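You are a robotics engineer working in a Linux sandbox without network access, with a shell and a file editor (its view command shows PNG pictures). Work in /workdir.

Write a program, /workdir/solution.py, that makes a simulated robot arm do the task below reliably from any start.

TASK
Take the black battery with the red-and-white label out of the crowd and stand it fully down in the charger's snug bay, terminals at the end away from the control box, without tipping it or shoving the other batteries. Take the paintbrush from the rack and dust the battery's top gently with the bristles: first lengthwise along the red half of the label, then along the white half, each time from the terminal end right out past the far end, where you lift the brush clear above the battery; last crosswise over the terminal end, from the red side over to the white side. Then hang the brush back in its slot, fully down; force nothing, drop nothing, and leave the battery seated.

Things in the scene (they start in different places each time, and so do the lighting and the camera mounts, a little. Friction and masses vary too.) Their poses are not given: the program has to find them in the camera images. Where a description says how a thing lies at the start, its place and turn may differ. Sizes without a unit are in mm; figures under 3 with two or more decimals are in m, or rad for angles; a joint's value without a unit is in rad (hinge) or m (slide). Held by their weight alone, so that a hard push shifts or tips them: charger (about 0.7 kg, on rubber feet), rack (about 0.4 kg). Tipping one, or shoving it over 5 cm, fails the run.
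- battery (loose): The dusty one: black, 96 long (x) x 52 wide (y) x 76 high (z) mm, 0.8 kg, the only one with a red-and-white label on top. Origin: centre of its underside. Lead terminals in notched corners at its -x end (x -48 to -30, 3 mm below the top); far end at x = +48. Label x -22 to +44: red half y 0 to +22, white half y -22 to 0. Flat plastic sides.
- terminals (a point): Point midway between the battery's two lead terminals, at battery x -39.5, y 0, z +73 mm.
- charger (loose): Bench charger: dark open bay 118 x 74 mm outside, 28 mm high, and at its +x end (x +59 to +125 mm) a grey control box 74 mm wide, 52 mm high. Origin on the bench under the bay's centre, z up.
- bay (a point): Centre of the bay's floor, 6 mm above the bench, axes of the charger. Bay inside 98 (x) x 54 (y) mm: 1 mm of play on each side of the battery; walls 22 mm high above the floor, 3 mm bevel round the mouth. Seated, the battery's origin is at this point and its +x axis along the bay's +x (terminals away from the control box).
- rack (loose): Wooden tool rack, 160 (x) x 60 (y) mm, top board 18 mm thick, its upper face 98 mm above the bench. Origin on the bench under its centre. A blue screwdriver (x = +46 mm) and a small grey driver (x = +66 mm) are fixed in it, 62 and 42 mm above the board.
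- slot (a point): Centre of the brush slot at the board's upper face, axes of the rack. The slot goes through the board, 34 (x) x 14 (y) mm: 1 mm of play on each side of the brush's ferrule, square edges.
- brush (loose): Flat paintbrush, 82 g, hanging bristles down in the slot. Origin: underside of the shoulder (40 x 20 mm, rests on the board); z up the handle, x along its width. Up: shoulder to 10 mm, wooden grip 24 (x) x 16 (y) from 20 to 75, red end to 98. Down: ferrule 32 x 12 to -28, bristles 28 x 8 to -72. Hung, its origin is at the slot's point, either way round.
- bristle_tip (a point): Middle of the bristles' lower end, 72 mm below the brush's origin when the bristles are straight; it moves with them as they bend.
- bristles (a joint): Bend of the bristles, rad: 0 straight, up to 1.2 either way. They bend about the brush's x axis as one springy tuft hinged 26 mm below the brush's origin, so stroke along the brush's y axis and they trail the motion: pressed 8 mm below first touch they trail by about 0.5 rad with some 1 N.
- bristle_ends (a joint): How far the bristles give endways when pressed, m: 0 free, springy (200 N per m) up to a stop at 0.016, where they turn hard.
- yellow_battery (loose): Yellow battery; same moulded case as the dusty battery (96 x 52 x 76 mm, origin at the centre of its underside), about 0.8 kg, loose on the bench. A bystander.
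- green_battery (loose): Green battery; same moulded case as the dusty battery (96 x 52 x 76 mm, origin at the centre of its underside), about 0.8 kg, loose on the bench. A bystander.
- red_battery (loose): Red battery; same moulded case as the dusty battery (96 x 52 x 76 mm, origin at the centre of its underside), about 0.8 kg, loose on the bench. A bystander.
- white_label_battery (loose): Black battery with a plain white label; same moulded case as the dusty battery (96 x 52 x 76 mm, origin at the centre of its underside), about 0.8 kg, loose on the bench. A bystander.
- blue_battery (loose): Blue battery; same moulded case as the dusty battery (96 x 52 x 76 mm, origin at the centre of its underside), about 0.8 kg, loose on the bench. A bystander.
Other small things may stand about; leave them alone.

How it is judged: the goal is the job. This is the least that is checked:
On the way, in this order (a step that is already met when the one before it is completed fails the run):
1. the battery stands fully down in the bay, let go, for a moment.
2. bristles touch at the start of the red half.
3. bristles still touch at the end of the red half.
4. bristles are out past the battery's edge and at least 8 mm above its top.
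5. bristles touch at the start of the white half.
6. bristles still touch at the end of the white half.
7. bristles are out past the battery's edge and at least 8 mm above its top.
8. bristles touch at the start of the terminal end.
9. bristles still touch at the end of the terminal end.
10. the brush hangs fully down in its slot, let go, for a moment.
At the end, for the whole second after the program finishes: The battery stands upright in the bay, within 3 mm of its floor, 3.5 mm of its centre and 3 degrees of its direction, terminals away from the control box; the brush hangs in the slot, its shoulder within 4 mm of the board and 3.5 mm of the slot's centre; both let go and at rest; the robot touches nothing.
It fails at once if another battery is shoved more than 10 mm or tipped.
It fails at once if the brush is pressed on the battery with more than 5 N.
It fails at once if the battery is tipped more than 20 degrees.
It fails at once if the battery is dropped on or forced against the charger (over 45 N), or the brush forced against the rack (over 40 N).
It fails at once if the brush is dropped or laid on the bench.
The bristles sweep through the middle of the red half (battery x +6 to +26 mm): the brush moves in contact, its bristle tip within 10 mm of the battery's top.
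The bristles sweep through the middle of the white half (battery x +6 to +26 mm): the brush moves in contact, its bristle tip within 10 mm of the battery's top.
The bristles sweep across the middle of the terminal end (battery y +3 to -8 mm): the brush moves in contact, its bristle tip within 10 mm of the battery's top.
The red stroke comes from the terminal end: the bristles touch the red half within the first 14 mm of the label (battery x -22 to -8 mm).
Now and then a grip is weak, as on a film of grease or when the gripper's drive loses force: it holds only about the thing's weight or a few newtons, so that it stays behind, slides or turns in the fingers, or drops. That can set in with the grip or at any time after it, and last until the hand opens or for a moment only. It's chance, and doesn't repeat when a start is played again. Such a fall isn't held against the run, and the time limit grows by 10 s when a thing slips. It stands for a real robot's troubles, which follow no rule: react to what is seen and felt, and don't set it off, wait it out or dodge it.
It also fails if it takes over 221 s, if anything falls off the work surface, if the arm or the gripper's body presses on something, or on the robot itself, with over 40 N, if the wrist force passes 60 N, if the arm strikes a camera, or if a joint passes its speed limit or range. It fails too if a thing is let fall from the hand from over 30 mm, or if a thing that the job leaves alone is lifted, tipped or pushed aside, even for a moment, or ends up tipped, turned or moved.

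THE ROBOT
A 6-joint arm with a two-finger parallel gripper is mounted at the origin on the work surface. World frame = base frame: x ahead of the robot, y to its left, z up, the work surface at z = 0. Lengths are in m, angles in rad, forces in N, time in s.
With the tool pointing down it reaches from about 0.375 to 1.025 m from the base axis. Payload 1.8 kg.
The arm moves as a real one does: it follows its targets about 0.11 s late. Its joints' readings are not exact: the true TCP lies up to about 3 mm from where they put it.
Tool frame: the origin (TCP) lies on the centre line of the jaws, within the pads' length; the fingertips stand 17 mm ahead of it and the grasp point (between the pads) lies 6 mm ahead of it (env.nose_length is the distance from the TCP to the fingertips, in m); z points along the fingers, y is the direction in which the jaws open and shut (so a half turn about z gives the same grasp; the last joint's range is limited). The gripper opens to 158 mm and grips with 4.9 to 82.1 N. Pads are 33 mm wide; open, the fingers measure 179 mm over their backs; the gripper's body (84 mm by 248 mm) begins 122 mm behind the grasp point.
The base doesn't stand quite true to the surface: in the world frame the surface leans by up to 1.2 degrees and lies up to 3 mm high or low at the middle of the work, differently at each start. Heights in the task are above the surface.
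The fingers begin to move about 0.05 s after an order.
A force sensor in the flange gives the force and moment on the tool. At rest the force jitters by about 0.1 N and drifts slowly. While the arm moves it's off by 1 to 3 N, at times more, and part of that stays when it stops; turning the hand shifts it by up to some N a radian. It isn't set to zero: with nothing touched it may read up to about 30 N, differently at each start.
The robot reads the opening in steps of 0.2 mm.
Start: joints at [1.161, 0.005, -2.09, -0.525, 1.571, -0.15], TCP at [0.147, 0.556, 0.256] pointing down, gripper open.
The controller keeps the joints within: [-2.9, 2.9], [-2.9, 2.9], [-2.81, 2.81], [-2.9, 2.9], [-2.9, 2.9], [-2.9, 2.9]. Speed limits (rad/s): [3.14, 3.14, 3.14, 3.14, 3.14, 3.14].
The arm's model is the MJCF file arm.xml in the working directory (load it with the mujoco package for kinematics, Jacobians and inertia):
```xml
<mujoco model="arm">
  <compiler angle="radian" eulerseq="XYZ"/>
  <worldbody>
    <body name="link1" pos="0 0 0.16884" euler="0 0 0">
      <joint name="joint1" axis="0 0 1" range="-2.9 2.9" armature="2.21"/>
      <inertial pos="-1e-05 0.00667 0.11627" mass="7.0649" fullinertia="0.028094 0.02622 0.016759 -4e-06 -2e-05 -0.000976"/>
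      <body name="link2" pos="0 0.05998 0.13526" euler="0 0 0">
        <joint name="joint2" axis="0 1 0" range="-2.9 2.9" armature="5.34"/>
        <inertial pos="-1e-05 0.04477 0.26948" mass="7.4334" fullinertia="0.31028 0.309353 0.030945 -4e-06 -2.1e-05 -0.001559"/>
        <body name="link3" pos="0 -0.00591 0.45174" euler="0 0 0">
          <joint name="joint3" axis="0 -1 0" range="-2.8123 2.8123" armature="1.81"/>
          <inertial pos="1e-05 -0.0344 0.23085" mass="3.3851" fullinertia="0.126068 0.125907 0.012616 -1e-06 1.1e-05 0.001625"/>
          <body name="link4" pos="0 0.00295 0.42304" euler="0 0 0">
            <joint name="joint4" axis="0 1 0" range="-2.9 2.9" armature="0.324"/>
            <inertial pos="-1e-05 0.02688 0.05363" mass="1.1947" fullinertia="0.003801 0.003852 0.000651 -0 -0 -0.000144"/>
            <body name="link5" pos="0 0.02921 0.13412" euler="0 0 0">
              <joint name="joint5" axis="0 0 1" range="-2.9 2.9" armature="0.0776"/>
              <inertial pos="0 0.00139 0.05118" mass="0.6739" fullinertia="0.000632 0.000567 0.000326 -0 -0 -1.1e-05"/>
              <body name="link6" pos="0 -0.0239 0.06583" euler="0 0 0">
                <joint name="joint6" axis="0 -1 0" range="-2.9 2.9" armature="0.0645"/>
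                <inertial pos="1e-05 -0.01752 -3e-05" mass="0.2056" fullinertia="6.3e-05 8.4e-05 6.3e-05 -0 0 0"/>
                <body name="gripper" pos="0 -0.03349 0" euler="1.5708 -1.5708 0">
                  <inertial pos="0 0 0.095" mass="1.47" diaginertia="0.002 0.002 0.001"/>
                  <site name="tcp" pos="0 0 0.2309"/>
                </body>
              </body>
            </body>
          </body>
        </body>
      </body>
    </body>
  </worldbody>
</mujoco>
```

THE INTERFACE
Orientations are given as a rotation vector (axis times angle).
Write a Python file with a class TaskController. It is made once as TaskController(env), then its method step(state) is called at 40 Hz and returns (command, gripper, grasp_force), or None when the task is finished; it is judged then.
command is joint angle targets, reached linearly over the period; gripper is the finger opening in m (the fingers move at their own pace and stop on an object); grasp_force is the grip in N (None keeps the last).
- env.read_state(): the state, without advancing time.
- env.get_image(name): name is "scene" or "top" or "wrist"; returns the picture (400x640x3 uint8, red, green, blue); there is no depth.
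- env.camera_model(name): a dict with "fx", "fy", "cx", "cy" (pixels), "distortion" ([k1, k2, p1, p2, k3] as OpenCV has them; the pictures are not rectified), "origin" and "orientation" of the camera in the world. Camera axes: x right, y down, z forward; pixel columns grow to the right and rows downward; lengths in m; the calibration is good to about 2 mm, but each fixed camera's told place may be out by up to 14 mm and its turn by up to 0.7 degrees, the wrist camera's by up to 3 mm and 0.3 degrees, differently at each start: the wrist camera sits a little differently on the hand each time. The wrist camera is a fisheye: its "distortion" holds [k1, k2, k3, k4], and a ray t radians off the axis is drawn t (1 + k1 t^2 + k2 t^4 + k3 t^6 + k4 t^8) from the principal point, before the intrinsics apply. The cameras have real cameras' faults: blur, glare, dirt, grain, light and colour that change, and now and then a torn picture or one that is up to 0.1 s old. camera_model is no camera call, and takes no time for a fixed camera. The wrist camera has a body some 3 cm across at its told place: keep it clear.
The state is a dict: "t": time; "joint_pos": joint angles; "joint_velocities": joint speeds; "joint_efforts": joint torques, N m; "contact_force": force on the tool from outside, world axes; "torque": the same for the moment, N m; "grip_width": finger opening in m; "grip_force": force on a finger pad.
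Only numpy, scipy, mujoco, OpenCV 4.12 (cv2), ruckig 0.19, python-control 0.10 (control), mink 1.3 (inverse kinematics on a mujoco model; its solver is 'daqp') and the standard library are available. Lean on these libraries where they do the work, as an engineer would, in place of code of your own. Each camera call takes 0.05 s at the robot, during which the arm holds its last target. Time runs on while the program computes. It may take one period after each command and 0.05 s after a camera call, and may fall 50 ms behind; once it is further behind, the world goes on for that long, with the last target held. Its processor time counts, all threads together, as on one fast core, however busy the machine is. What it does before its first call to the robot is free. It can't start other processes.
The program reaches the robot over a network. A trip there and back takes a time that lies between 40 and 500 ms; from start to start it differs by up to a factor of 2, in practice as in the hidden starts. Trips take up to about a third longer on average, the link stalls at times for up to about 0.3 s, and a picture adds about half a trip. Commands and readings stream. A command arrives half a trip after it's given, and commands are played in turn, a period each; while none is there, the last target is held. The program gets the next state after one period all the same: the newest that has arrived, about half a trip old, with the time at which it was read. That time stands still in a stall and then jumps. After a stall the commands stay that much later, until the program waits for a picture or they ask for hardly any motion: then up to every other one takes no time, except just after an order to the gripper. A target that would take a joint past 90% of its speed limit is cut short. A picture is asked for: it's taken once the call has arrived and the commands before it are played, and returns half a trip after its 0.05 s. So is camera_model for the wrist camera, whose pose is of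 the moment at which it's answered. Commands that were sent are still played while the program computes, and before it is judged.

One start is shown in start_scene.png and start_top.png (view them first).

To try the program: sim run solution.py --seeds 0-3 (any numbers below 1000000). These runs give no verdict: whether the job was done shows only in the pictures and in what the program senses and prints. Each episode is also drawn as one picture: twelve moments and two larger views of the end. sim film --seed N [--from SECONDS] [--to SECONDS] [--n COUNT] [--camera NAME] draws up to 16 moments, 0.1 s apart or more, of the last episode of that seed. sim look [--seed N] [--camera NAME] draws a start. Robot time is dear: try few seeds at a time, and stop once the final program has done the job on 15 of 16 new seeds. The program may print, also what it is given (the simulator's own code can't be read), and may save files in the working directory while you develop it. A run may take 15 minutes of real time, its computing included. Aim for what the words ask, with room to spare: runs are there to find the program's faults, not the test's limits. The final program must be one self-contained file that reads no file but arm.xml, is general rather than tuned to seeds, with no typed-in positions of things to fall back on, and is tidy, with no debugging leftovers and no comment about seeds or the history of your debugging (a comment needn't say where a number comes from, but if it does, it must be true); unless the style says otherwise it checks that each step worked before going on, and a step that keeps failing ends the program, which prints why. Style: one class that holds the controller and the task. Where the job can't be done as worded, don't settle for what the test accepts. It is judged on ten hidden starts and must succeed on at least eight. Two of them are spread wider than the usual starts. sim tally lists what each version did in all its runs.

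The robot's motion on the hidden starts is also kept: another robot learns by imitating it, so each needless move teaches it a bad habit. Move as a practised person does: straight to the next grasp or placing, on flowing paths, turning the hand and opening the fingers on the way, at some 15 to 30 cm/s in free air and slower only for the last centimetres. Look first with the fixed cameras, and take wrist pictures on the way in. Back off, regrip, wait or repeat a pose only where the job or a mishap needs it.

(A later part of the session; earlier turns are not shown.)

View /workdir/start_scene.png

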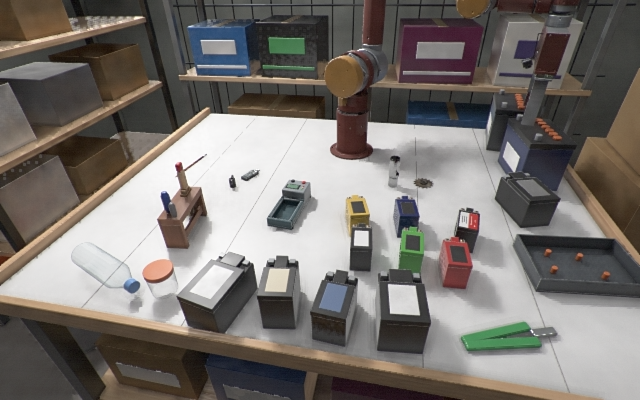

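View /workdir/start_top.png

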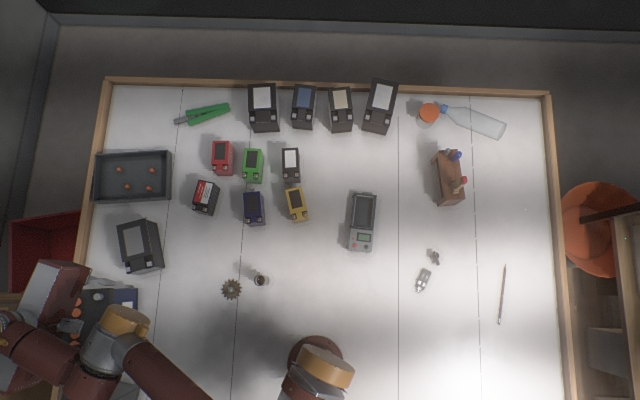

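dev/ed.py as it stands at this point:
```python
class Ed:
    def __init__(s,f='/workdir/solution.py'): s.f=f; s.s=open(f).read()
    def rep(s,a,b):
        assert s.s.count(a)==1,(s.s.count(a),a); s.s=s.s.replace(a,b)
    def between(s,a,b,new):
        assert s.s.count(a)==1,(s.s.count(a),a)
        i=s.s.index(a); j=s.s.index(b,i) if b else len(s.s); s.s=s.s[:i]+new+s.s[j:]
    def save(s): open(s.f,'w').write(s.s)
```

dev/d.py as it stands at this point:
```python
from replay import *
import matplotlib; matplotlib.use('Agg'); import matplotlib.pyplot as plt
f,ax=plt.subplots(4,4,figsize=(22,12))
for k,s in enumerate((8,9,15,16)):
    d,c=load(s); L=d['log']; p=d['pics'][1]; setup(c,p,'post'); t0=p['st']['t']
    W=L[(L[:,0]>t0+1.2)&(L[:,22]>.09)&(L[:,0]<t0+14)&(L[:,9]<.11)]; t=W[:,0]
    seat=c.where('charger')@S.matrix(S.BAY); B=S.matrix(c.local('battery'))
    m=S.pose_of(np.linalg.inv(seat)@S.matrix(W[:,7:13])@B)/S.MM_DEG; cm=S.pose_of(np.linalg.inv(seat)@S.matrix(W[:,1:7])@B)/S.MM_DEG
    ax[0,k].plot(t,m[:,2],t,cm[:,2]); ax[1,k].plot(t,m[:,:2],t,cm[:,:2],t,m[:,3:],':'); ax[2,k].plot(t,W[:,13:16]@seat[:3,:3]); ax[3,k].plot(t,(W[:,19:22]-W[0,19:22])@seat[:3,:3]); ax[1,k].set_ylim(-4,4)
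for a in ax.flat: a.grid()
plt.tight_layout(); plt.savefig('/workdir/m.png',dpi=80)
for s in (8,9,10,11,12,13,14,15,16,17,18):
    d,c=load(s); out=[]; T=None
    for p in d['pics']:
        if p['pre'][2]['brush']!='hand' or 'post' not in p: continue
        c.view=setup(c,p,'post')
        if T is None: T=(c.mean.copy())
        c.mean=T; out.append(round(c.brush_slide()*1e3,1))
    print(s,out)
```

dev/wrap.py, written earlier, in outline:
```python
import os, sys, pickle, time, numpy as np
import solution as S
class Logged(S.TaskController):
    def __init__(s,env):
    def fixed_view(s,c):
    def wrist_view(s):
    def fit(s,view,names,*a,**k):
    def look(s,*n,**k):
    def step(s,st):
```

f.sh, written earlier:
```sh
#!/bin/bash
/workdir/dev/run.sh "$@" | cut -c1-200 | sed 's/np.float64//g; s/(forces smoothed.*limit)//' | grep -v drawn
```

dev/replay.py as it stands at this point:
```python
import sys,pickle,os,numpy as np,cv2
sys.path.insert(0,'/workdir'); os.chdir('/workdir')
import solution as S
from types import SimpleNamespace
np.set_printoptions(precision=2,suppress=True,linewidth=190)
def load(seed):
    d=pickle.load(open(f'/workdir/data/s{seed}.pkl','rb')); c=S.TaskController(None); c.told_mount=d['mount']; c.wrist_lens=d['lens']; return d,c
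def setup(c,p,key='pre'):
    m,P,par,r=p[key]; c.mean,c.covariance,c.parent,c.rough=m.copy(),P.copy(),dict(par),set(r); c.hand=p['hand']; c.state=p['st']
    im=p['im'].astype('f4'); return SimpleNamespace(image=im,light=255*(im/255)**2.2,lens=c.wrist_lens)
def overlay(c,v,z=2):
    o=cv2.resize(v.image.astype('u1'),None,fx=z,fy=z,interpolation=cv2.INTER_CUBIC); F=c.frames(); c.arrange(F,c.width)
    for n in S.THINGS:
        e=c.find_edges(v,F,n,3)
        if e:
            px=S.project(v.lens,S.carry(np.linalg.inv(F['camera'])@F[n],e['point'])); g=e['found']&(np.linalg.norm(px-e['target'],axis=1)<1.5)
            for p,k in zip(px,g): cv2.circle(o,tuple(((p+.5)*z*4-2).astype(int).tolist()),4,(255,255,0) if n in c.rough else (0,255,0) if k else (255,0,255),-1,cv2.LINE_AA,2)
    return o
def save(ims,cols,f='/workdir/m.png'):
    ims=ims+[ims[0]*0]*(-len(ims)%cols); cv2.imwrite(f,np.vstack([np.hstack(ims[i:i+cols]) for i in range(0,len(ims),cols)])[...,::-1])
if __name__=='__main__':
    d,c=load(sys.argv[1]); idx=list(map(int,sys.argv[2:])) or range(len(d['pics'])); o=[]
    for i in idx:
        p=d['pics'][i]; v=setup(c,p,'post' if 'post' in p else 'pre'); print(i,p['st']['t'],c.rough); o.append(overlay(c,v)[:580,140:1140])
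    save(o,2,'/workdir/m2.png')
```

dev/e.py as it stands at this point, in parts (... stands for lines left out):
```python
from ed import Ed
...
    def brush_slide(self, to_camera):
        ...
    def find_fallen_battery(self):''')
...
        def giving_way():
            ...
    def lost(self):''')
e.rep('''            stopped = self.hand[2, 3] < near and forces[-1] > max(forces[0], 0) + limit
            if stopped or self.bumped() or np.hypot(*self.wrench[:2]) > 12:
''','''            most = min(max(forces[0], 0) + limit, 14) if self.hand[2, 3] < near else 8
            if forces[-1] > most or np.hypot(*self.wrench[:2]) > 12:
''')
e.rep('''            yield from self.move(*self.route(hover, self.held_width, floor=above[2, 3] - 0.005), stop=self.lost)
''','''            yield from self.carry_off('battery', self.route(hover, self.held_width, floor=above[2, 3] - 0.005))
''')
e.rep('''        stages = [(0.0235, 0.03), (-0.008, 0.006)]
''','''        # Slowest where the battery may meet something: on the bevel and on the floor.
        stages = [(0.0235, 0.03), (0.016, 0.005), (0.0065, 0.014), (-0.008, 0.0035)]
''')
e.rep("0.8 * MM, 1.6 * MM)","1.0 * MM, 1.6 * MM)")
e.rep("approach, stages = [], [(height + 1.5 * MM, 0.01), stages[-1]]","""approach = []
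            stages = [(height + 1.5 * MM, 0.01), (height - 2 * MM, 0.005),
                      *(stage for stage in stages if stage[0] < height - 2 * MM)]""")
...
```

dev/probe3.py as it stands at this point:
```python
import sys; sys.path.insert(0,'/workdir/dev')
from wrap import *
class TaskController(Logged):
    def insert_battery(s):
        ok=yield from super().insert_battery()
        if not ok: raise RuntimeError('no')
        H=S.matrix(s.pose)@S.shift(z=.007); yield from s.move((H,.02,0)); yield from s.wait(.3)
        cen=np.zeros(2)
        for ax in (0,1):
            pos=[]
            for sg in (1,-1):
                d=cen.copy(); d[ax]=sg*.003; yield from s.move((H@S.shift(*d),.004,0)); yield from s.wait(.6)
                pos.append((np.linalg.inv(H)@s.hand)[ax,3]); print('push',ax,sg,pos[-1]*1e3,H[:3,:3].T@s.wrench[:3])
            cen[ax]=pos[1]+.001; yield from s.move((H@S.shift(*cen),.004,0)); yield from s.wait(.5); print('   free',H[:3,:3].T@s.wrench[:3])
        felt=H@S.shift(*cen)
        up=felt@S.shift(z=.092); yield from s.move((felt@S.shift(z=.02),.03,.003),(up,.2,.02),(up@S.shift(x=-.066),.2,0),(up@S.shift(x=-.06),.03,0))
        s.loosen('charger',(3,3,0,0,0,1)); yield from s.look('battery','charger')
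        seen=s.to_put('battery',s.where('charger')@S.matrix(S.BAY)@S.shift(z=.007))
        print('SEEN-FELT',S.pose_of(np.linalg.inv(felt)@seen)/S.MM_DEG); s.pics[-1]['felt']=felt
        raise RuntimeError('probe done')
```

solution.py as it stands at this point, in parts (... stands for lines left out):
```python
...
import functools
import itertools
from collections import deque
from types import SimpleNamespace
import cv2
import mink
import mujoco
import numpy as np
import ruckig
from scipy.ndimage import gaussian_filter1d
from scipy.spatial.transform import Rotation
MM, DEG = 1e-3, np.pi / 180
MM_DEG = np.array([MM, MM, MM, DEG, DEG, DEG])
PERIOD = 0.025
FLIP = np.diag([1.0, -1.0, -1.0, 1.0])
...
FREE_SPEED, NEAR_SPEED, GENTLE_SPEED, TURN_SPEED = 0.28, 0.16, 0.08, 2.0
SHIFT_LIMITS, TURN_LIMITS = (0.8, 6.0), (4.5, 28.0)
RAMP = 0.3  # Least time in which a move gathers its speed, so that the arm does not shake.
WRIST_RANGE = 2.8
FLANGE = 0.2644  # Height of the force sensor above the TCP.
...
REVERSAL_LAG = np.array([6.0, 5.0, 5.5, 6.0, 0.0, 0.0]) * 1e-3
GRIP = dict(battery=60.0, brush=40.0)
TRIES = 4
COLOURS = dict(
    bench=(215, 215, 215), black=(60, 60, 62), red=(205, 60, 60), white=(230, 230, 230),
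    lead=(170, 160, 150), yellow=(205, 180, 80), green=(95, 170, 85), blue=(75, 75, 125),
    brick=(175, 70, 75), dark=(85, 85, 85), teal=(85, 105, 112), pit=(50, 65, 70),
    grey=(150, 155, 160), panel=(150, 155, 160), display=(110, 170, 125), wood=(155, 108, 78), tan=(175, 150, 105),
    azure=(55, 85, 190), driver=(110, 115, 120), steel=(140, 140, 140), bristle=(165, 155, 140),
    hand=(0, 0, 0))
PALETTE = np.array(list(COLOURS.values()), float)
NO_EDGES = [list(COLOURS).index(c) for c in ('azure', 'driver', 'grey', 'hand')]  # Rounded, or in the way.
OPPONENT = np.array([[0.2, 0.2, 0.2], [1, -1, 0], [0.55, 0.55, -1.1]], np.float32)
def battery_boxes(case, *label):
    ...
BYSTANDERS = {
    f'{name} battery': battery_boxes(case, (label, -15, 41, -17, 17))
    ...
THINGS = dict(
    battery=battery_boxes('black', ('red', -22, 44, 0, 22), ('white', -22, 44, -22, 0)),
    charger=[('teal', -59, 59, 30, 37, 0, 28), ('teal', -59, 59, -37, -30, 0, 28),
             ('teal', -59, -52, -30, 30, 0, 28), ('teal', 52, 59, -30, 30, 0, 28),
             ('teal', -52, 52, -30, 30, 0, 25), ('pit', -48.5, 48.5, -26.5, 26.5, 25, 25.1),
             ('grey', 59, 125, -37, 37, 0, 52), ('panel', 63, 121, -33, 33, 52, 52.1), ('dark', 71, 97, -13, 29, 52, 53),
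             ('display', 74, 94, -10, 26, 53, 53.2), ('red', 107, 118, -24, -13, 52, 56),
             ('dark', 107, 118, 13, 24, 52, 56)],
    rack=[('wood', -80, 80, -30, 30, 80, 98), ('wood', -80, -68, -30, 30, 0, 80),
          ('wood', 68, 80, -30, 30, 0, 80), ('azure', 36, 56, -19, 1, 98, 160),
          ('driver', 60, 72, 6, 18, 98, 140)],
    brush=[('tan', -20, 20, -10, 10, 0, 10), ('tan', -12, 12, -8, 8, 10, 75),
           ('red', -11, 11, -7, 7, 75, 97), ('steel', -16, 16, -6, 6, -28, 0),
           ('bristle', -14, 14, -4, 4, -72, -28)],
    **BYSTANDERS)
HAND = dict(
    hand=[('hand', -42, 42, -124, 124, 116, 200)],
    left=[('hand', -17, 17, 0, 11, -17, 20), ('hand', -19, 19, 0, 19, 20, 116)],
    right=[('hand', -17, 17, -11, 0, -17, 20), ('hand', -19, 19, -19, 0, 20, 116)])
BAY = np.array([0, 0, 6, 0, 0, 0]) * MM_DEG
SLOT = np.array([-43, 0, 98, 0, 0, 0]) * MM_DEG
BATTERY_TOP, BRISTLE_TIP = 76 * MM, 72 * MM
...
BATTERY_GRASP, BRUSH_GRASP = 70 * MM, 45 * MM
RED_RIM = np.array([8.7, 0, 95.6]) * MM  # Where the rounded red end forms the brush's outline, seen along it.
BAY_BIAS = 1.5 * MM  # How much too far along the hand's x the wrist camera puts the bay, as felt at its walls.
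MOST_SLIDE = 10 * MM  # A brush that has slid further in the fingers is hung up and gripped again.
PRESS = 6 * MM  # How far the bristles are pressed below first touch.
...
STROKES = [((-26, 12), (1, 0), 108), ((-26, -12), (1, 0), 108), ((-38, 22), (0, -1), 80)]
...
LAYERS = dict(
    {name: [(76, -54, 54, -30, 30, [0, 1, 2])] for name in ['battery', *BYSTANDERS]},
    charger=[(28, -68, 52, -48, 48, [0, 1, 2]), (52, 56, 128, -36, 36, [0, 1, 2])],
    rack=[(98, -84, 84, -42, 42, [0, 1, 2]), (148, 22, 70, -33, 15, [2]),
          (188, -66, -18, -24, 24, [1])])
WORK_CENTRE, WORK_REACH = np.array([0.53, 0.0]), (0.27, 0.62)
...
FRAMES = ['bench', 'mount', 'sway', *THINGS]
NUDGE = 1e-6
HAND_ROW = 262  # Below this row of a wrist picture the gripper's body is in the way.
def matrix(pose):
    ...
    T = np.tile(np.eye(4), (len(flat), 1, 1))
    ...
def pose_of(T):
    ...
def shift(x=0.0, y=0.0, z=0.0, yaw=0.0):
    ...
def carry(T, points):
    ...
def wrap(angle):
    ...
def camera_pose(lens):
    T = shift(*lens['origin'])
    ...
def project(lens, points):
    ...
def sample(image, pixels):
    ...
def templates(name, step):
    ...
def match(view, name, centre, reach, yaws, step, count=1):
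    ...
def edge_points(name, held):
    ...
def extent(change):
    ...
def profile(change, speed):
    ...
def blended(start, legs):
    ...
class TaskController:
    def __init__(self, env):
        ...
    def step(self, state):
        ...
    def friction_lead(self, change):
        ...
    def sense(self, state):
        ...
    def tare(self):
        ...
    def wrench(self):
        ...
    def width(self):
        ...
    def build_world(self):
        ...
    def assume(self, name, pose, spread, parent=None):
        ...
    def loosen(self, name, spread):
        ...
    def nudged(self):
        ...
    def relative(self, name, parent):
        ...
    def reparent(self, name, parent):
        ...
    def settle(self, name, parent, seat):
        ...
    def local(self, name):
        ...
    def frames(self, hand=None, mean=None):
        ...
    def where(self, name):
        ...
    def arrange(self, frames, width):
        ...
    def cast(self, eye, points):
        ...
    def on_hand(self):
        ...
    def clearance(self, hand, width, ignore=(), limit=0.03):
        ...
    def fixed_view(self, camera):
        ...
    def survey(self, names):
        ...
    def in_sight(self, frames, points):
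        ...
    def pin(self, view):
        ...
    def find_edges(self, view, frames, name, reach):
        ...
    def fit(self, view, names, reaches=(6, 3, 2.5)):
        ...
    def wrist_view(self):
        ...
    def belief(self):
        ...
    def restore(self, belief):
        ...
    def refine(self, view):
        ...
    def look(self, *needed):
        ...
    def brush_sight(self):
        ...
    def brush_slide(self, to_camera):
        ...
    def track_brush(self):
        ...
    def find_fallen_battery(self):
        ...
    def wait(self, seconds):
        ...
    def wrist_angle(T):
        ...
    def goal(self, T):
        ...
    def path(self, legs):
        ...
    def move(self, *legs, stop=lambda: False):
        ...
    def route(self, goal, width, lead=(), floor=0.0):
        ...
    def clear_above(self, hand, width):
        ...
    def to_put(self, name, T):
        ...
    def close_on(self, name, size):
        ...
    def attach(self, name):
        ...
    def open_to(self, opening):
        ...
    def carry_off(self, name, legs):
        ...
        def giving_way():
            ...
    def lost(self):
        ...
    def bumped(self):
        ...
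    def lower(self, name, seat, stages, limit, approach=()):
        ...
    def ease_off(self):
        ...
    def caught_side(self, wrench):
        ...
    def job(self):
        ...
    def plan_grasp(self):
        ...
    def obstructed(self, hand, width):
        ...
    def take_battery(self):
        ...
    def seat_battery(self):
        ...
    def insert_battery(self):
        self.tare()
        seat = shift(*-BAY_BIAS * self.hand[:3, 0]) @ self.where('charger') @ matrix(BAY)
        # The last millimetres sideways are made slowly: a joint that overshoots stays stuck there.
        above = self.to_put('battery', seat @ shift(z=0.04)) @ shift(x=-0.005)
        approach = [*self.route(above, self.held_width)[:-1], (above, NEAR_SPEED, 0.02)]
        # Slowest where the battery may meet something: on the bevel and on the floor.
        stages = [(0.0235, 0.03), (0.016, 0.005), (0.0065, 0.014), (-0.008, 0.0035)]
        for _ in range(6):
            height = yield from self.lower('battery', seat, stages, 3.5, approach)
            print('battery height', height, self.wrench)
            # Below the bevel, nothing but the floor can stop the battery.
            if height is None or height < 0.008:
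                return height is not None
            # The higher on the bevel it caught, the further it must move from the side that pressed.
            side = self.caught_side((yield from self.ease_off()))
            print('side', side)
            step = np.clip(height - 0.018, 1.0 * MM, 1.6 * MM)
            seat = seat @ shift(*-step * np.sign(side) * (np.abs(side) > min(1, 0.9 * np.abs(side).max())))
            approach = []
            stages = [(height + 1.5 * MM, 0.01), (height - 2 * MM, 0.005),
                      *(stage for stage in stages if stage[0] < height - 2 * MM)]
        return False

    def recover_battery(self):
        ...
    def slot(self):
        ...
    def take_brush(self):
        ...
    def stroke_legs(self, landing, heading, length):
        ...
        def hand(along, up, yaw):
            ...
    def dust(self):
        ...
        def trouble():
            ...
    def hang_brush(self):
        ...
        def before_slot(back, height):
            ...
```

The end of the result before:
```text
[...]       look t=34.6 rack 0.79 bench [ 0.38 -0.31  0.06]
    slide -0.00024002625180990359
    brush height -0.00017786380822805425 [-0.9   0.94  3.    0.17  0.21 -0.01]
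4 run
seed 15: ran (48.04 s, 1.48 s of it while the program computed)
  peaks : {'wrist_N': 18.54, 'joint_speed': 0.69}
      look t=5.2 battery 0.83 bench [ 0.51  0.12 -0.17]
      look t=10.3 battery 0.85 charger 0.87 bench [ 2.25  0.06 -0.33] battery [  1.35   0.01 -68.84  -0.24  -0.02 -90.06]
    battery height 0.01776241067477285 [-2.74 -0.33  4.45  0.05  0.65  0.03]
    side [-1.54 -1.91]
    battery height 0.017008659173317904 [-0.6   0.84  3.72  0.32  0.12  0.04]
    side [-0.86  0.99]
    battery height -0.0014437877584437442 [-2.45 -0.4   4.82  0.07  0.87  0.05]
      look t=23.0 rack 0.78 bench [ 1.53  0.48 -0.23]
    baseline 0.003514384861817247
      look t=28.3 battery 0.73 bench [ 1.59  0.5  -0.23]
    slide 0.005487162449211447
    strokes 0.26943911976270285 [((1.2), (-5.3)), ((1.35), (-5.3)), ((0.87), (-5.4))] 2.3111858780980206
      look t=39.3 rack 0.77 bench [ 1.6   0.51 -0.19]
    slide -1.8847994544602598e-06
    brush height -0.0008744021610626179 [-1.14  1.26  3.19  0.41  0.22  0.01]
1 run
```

```bash
cd /workdir && cat > dev/ins.py <<'E'
from replay import *
import matplotlib; matplotlib.use('Agg'); import matplotlib.pyplot as plt
seeds=sys.argv[1:]
f,ax=plt.subplots(4,len(seeds),figsize=(5*len(seeds),11),squeeze=False)
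for k,s in enumerate(seeds):
    d,c=load(s); L=d['log']; p=[p for p in d['pics'] if p['pre'][2]['battery']=='hand'][-1]; setup(c,p,'post'); t0=p['st']['t']
    W=L[(L[:,0]>t0+1.2)&(L[:,22]>.05)&(L[:,0]<t0+14)&(L[:,9]<.11)]; t=W[:,0]
    seat=c.where('charger')@S.matrix(S.BAY); B=S.matrix(c.local('battery'))
    m=S.pose_of(np.linalg.inv(seat)@S.matrix(W[:,7:13])@B)/S.MM_DEG; cm=S.pose_of(np.linalg.inv(seat)@S.matrix(W[:,1:7])@B)/S.MM_DEG
    ax[0,k].plot(t,m[:,2],t,cm[:,2]); ax[0,k].set_ylim(-5,30); ax[1,k].plot(t,m[:,:2],t,cm[:,:2],t,m[:,3:],':'); ax[2,k].plot(t,W[:,13:16]@seat[:3,:3]); ax[3,k].plot(t,(W[:,19:22]-W[0,19:22])@seat[:3,:3]); ax[1,k].set_ylim(-4,4)
    g=L[:,23][(L[:,24]==0)&(L[:,23]>1)]; print(s,np.unique((g/5).round()*5,return_counts=True))
for a in ax.flat: a.grid()
plt.tight_layout(); plt.savefig('/workdir/m.png',dpi=80)
E
cd dev; python ins.py 20 19 15; cd ..; python dev/replay.py 20 0 1 2 4; ls pics | tail -30
```

View /workdir/m.png

View /workdir/m2.png

```text
20 (array([40., 60.]), array([669, 284]))
19 (array([15., 40., 60.]), array([  1, 694, 350]))
15 (array([ 0.,  5., 10., 30., 40., 60.]), array([  1,   2,   2,   1, 775, 495]))
0 3.8417 {'charger', 'white-label battery', 'red battery', 'blue battery', 'rack', 'yellow battery'}
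1 8.5917 {'white-label battery', 'red battery', 'blue battery', 'rack', 'yellow battery'}
2 15.4833 {'white-label battery'}
4 20.2083 {'white-label battery'}
look_54.png
look_55.png
look_56.png
look_57.png
look_58.png
look_59.png
look_6.png
look_60.png
look_61.png
look_62.png
look_63.png
look_64.png
look_65.png
look_66.png
look_67.png
look_68.png
look_69.png
look_7.png
look_70.png
look_71.png
look_72.png
look_73.png
look_74.png
look_75.png
look_76.png
look_77.png
look_8.png
look_9.png
part_0_1.png
part_1_1.png
```

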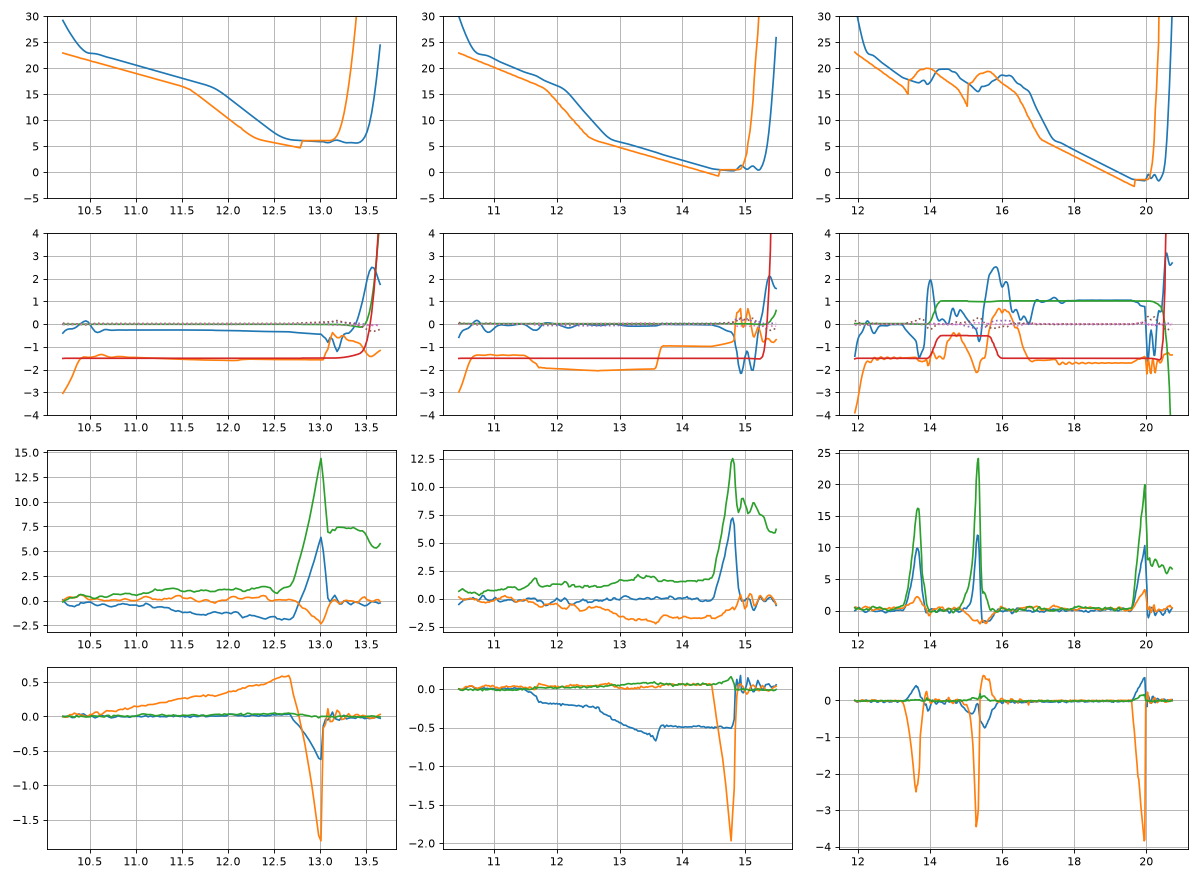

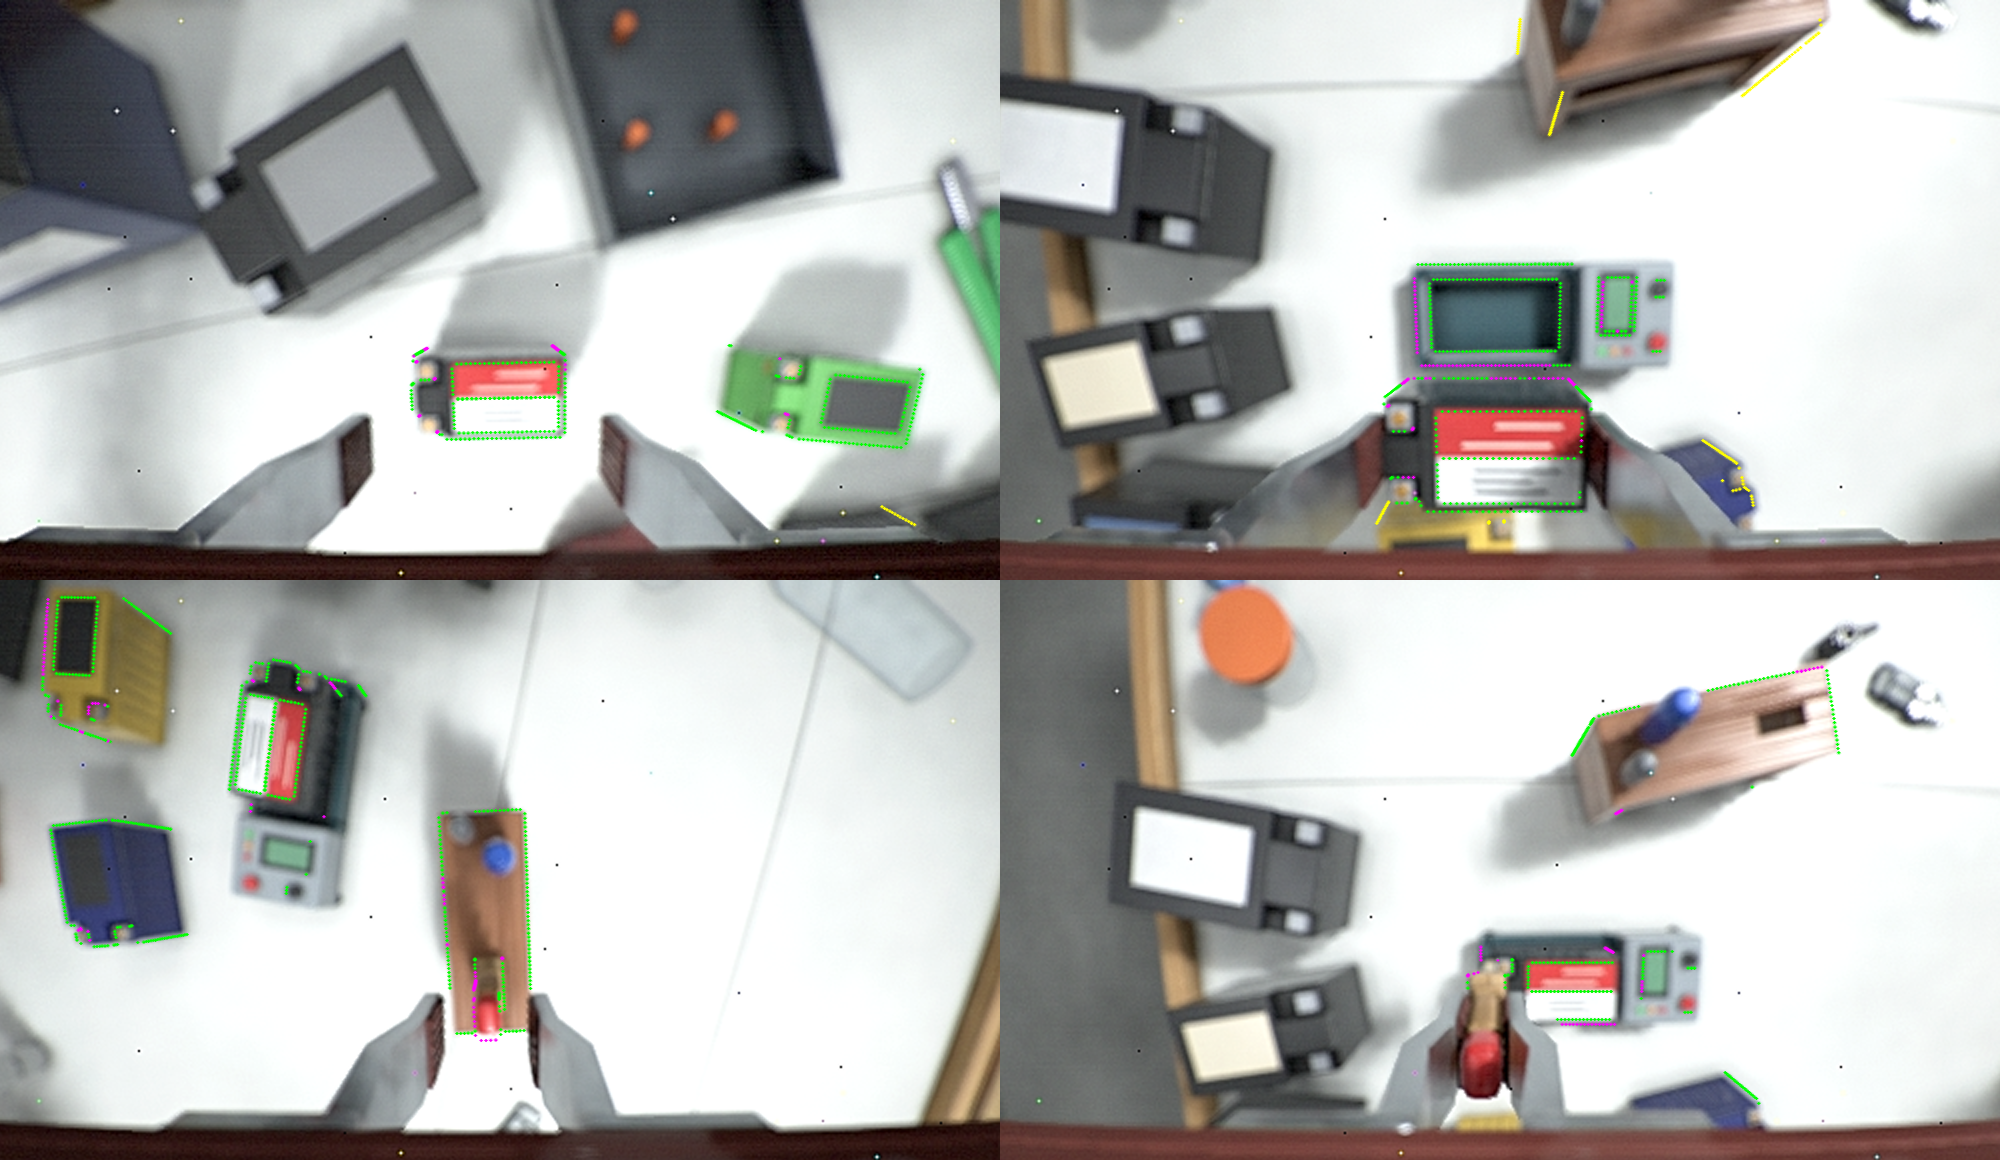

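```bash
cd /workdir && cat > dev/e.py <<'E'
from ed import Ed
e=Ed()
e.rep("[(0.0235, 0.03), (0.016, 0.005), (0.0065, 0.014), (-0.008, 0.0035)]","[(0.026, 0.03), (0.015, 0.006), (0.008, 0.012), (-0.008, 0.004)]")
e.rep("height < 0.008:","height < 0.01:")
e.save()
E
cd dev && python e.py; cd ..; sim film --seed 20 --from 20.5 --to 28.5 --n 16 --camera scene; sim film --seed 20 --from 20.8 --to 28.3 --n 16 --camera wrist; sim film --help
```

```text
picture: /workdir/pics/part_2_20.png
picture: /workdir/pics/part_3_20.png
usage: sim film [-h] [--seed SEED] [--from START] [--to STOP] [--n N]
                [--camera CAMERA]

options:
  -h, --help       show this help message and exit
  --seed SEED
  --from START
  --to STOP
  --n N
  --camera CAMERA
```

View /workdir/pics/part_2_20.png

View /workdir/pics/part_3_20.png

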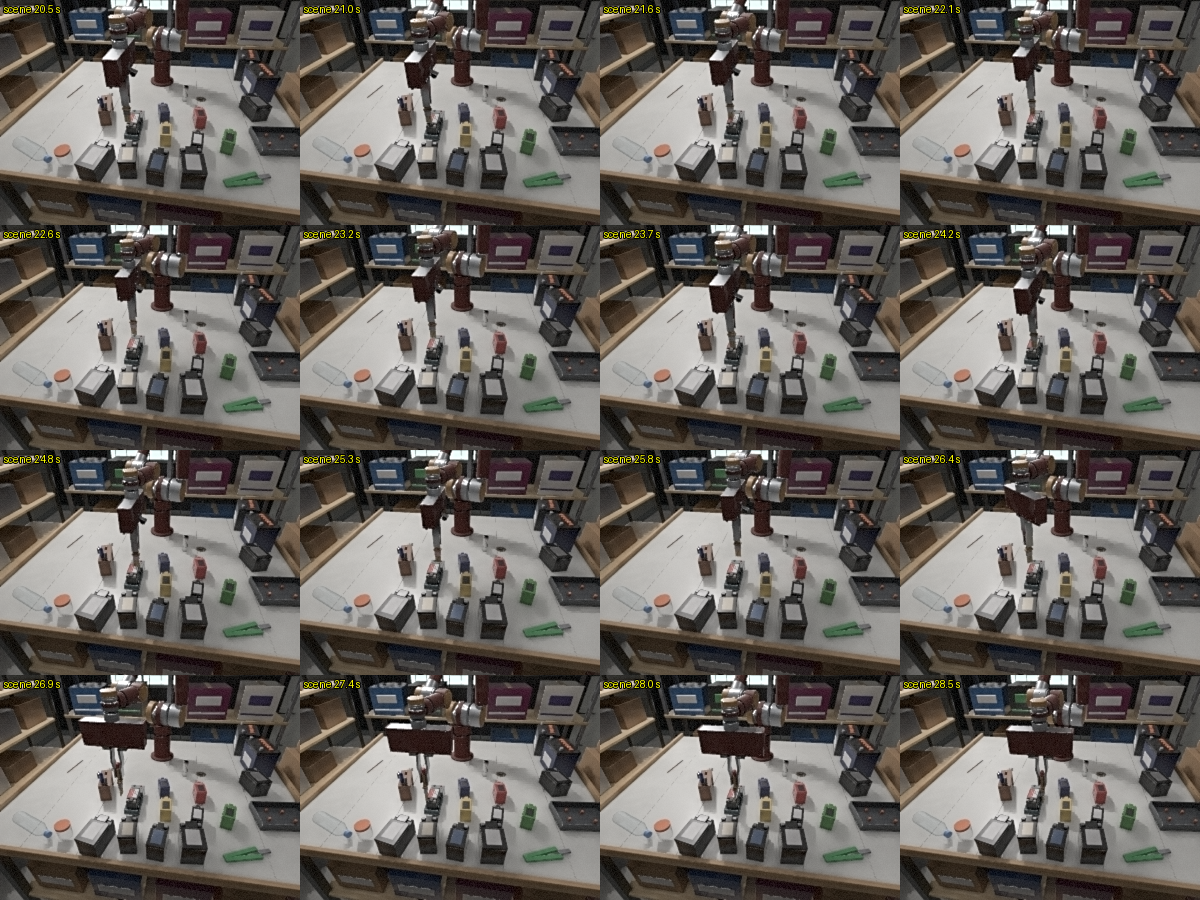

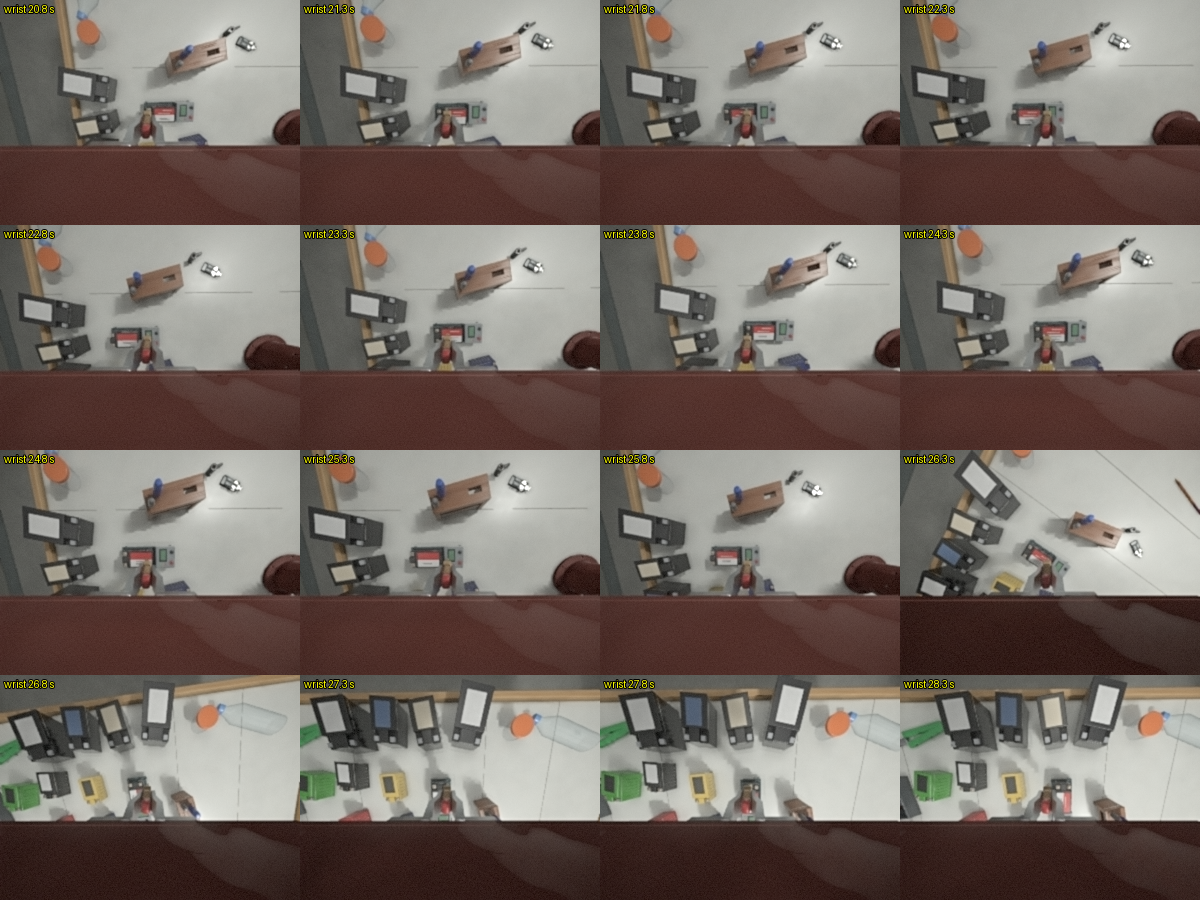

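```bash
cd /workdir && cat > dev/d.py <<'E'
from replay import *
import matplotlib; matplotlib.use('Agg'); import matplotlib.pyplot as plt
f,ax=plt.subplots(3,3,figsize=(18,11))
for s in (15,16,18,19,20,21,22):
    d,c=load(s); L=d['log']; ps=[p for p in d['pics'] if p['pre'][2]['brush']=='hand']; setup(c,ps[0],'post')
    W=L[(L[:,0]>ps[0]['st']['t'])&(L[:,0]<ps[1]['st']['t'])]
    P=(np.linalg.inv(c.where('battery')@S.shift(z=.076))@S.matrix(W[:,7:13])@S.matrix(c.local('brush'))@S.shift(z=-.072))[:,:3,3]*1e3
    dn=(P[:,2]<12)&(np.abs(P[:,1])<70); st=np.flatnonzero(dn[1:]&~dn[:-1]); en=np.flatnonzero(~dn[1:]&dn[:-1])
    for k,(a,b) in enumerate(zip(st[:3],en)):
        u=P[max(a-8,0):b+14]; j=0 if k<2 else 1
        ax[0,k].plot(u[:,j],u[:,2]); ax[1,k].plot(u[:,j],u[:,1-j]); ax[2,k].plot(P[a:b,j],W[a:b,15])
for a in ax.flat: a.grid()
plt.tight_layout(); plt.savefig('/workdir/m.png',dpi=80)
E
cd dev; python d.py; cat > faultA.py <<'E'
import sys; sys.path.insert(0,'/workdir/dev')
from wrap import *
class TaskController(Logged):
    done=None; since=0; bad=False
    def step(s,st):
        r=super().step(st)
        if r is None: return r
        s.done=s.done or set()
        n='battery' if s.held_width>.05 else 'brush' if s.held_width else None
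        if n and n not in s.done: s.done.add(n); s.bad=True
        if s.opening>0: s.bad=False
        return (r[0],r[1],4.9) if s.bad else r
E
cat > faultB.py <<'E'
import sys; sys.path.insert(0,'/workdir/dev')
from wrap import *
class TaskController(Logged):
    n=0; m=0
    def step(s,st):
        r=super().step(st)
        if r is None: return r
        if s.held_width>.05:
            s.n+=1
            if 50<s.n<=53: return r[0],s.held_width+.0006,4.9
        elif s.held_width:
            s.m+=1
            if 75<s.m<=77: return r[0],s.held_width+.0006,4.9
        return r
E
cat > faultD.py <<'E'
import sys; sys.path.insert(0,'/workdir/dev')
from wrap import *
class TaskController(Logged):
    def __init__(s,e): super().__init__(e); s.blocked={1}
E
cd ..; dev/f.sh 23-23 dev/faultA.py; dev/f.sh 24-24 dev/faultB.py; dev/f.sh 25-25 dev/faultD.py
```

View /workdir/m.png

```text
seed 23: ran (43.02 s, 1.6 s of it while the program computed)
  peaks : {'wrist_N': 18.95, 'joint_speed': 0.72}
      look t=5.0 battery 0.67 bench [1.25 0.05 0.21]
    gave way 6.9083 4.8607199639081955 0.01229570443709016
      look t=11.8 battery 0.85 charger 0.81 bench [ 3.84 -0.37  0.26] battery [  0.53  -0.01 -68.51  -0.51   0.   -90.02]
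    battery height 0.0005177845238484597 [-1.57  0.77  4.87  0.29  0.33 -0.03]
      look t=20.5 rack 0.90 bench [ 4.07 -0.43  0.27]
    baseline -0.0022430260467239983
    gave way 22.4917 4.899984151124954 0.0030897205491883517
      look t=26.4 battery 0.86 bench [ 3.99 -0.39  0.23]
    slide -0.0007881640185258067
    strokes 0.2799900426154629 [((0.79), (-5.4)), ((0.72), (-5.4)), ((0.65), (-5.1))] 2.1978882218494022
      look t=36.2 rack 0.99 bench [ 4.02 -0.4   0.22]
    slide -0.0015220338438453771
    brush height 0.0003211306951653031 [-0.42  1.01  4.27  0.28  0.21 -0.01]
1 run
seed 24: ran (12.45 s, 1.76 s of it while the program computed)
  peaks : {'wrist_N': 11.56, 'joint_speed': 0.46}
      look t=3.9 battery 0.50 bench [-0.77  0.02 -0.08]
    Stopped: the battery slipped out of the grip and is not standing upright
1 run
seed 25: ran (45.38 s, 1.49 s of it while the program computed)
  peaks : {'wrist_N': 12.54, 'joint_speed': 0.76}
      look t=5.1 battery 0.90 bench [-0.19  0.04 -0.12]
      look t=9.9 battery 0.82 charger 0.94 bench [ 1.45 -0.4   0.43] battery [ -1.73   0.01 -70.98  -0.02   0.62   0.01]
    battery height 0.020033597591232053 [-0.69  1.42  4.69  0.6   0.41 -0.12]
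    side [ 0.46 -0.11]
    battery height 0.020357312550854587 [-1.08  2.03  4.5   0.77  0.43 -0.13]
    side [0.32 1.01]
    battery height 0.0189191454482246 [-2.29  0.81  5.02  0.41  0.61  0.01]
    side [-1.21 -1.06]
    battery height 0.0008201067052688686 [-1.21  1.2   4.49  0.35  0.56 -0.09]
      look t=23.4 rack 0.74 bench [ 1.91 -0.47  0.29]
    baseline 0.002995853119658563
      look t=28.2 battery 0.72 bench [ 1.93 -0.47  0.31]
    slide 0.00024886712229252306
    strokes -0.020214454386189185 [((0.82), (-5.4)), ((1.05), (-5.4)), ((0.88), (-5.6))] 1.6794364524786167
      look t=38.4 rack 0.73 bench [ 1.94 -0.48  0.26]
    slide -8.924236619870907e-06
    brush height -0.0001233478564827417 [-1.03  1.24  3.03  0.3   0.16 -0.02]
1 run
```

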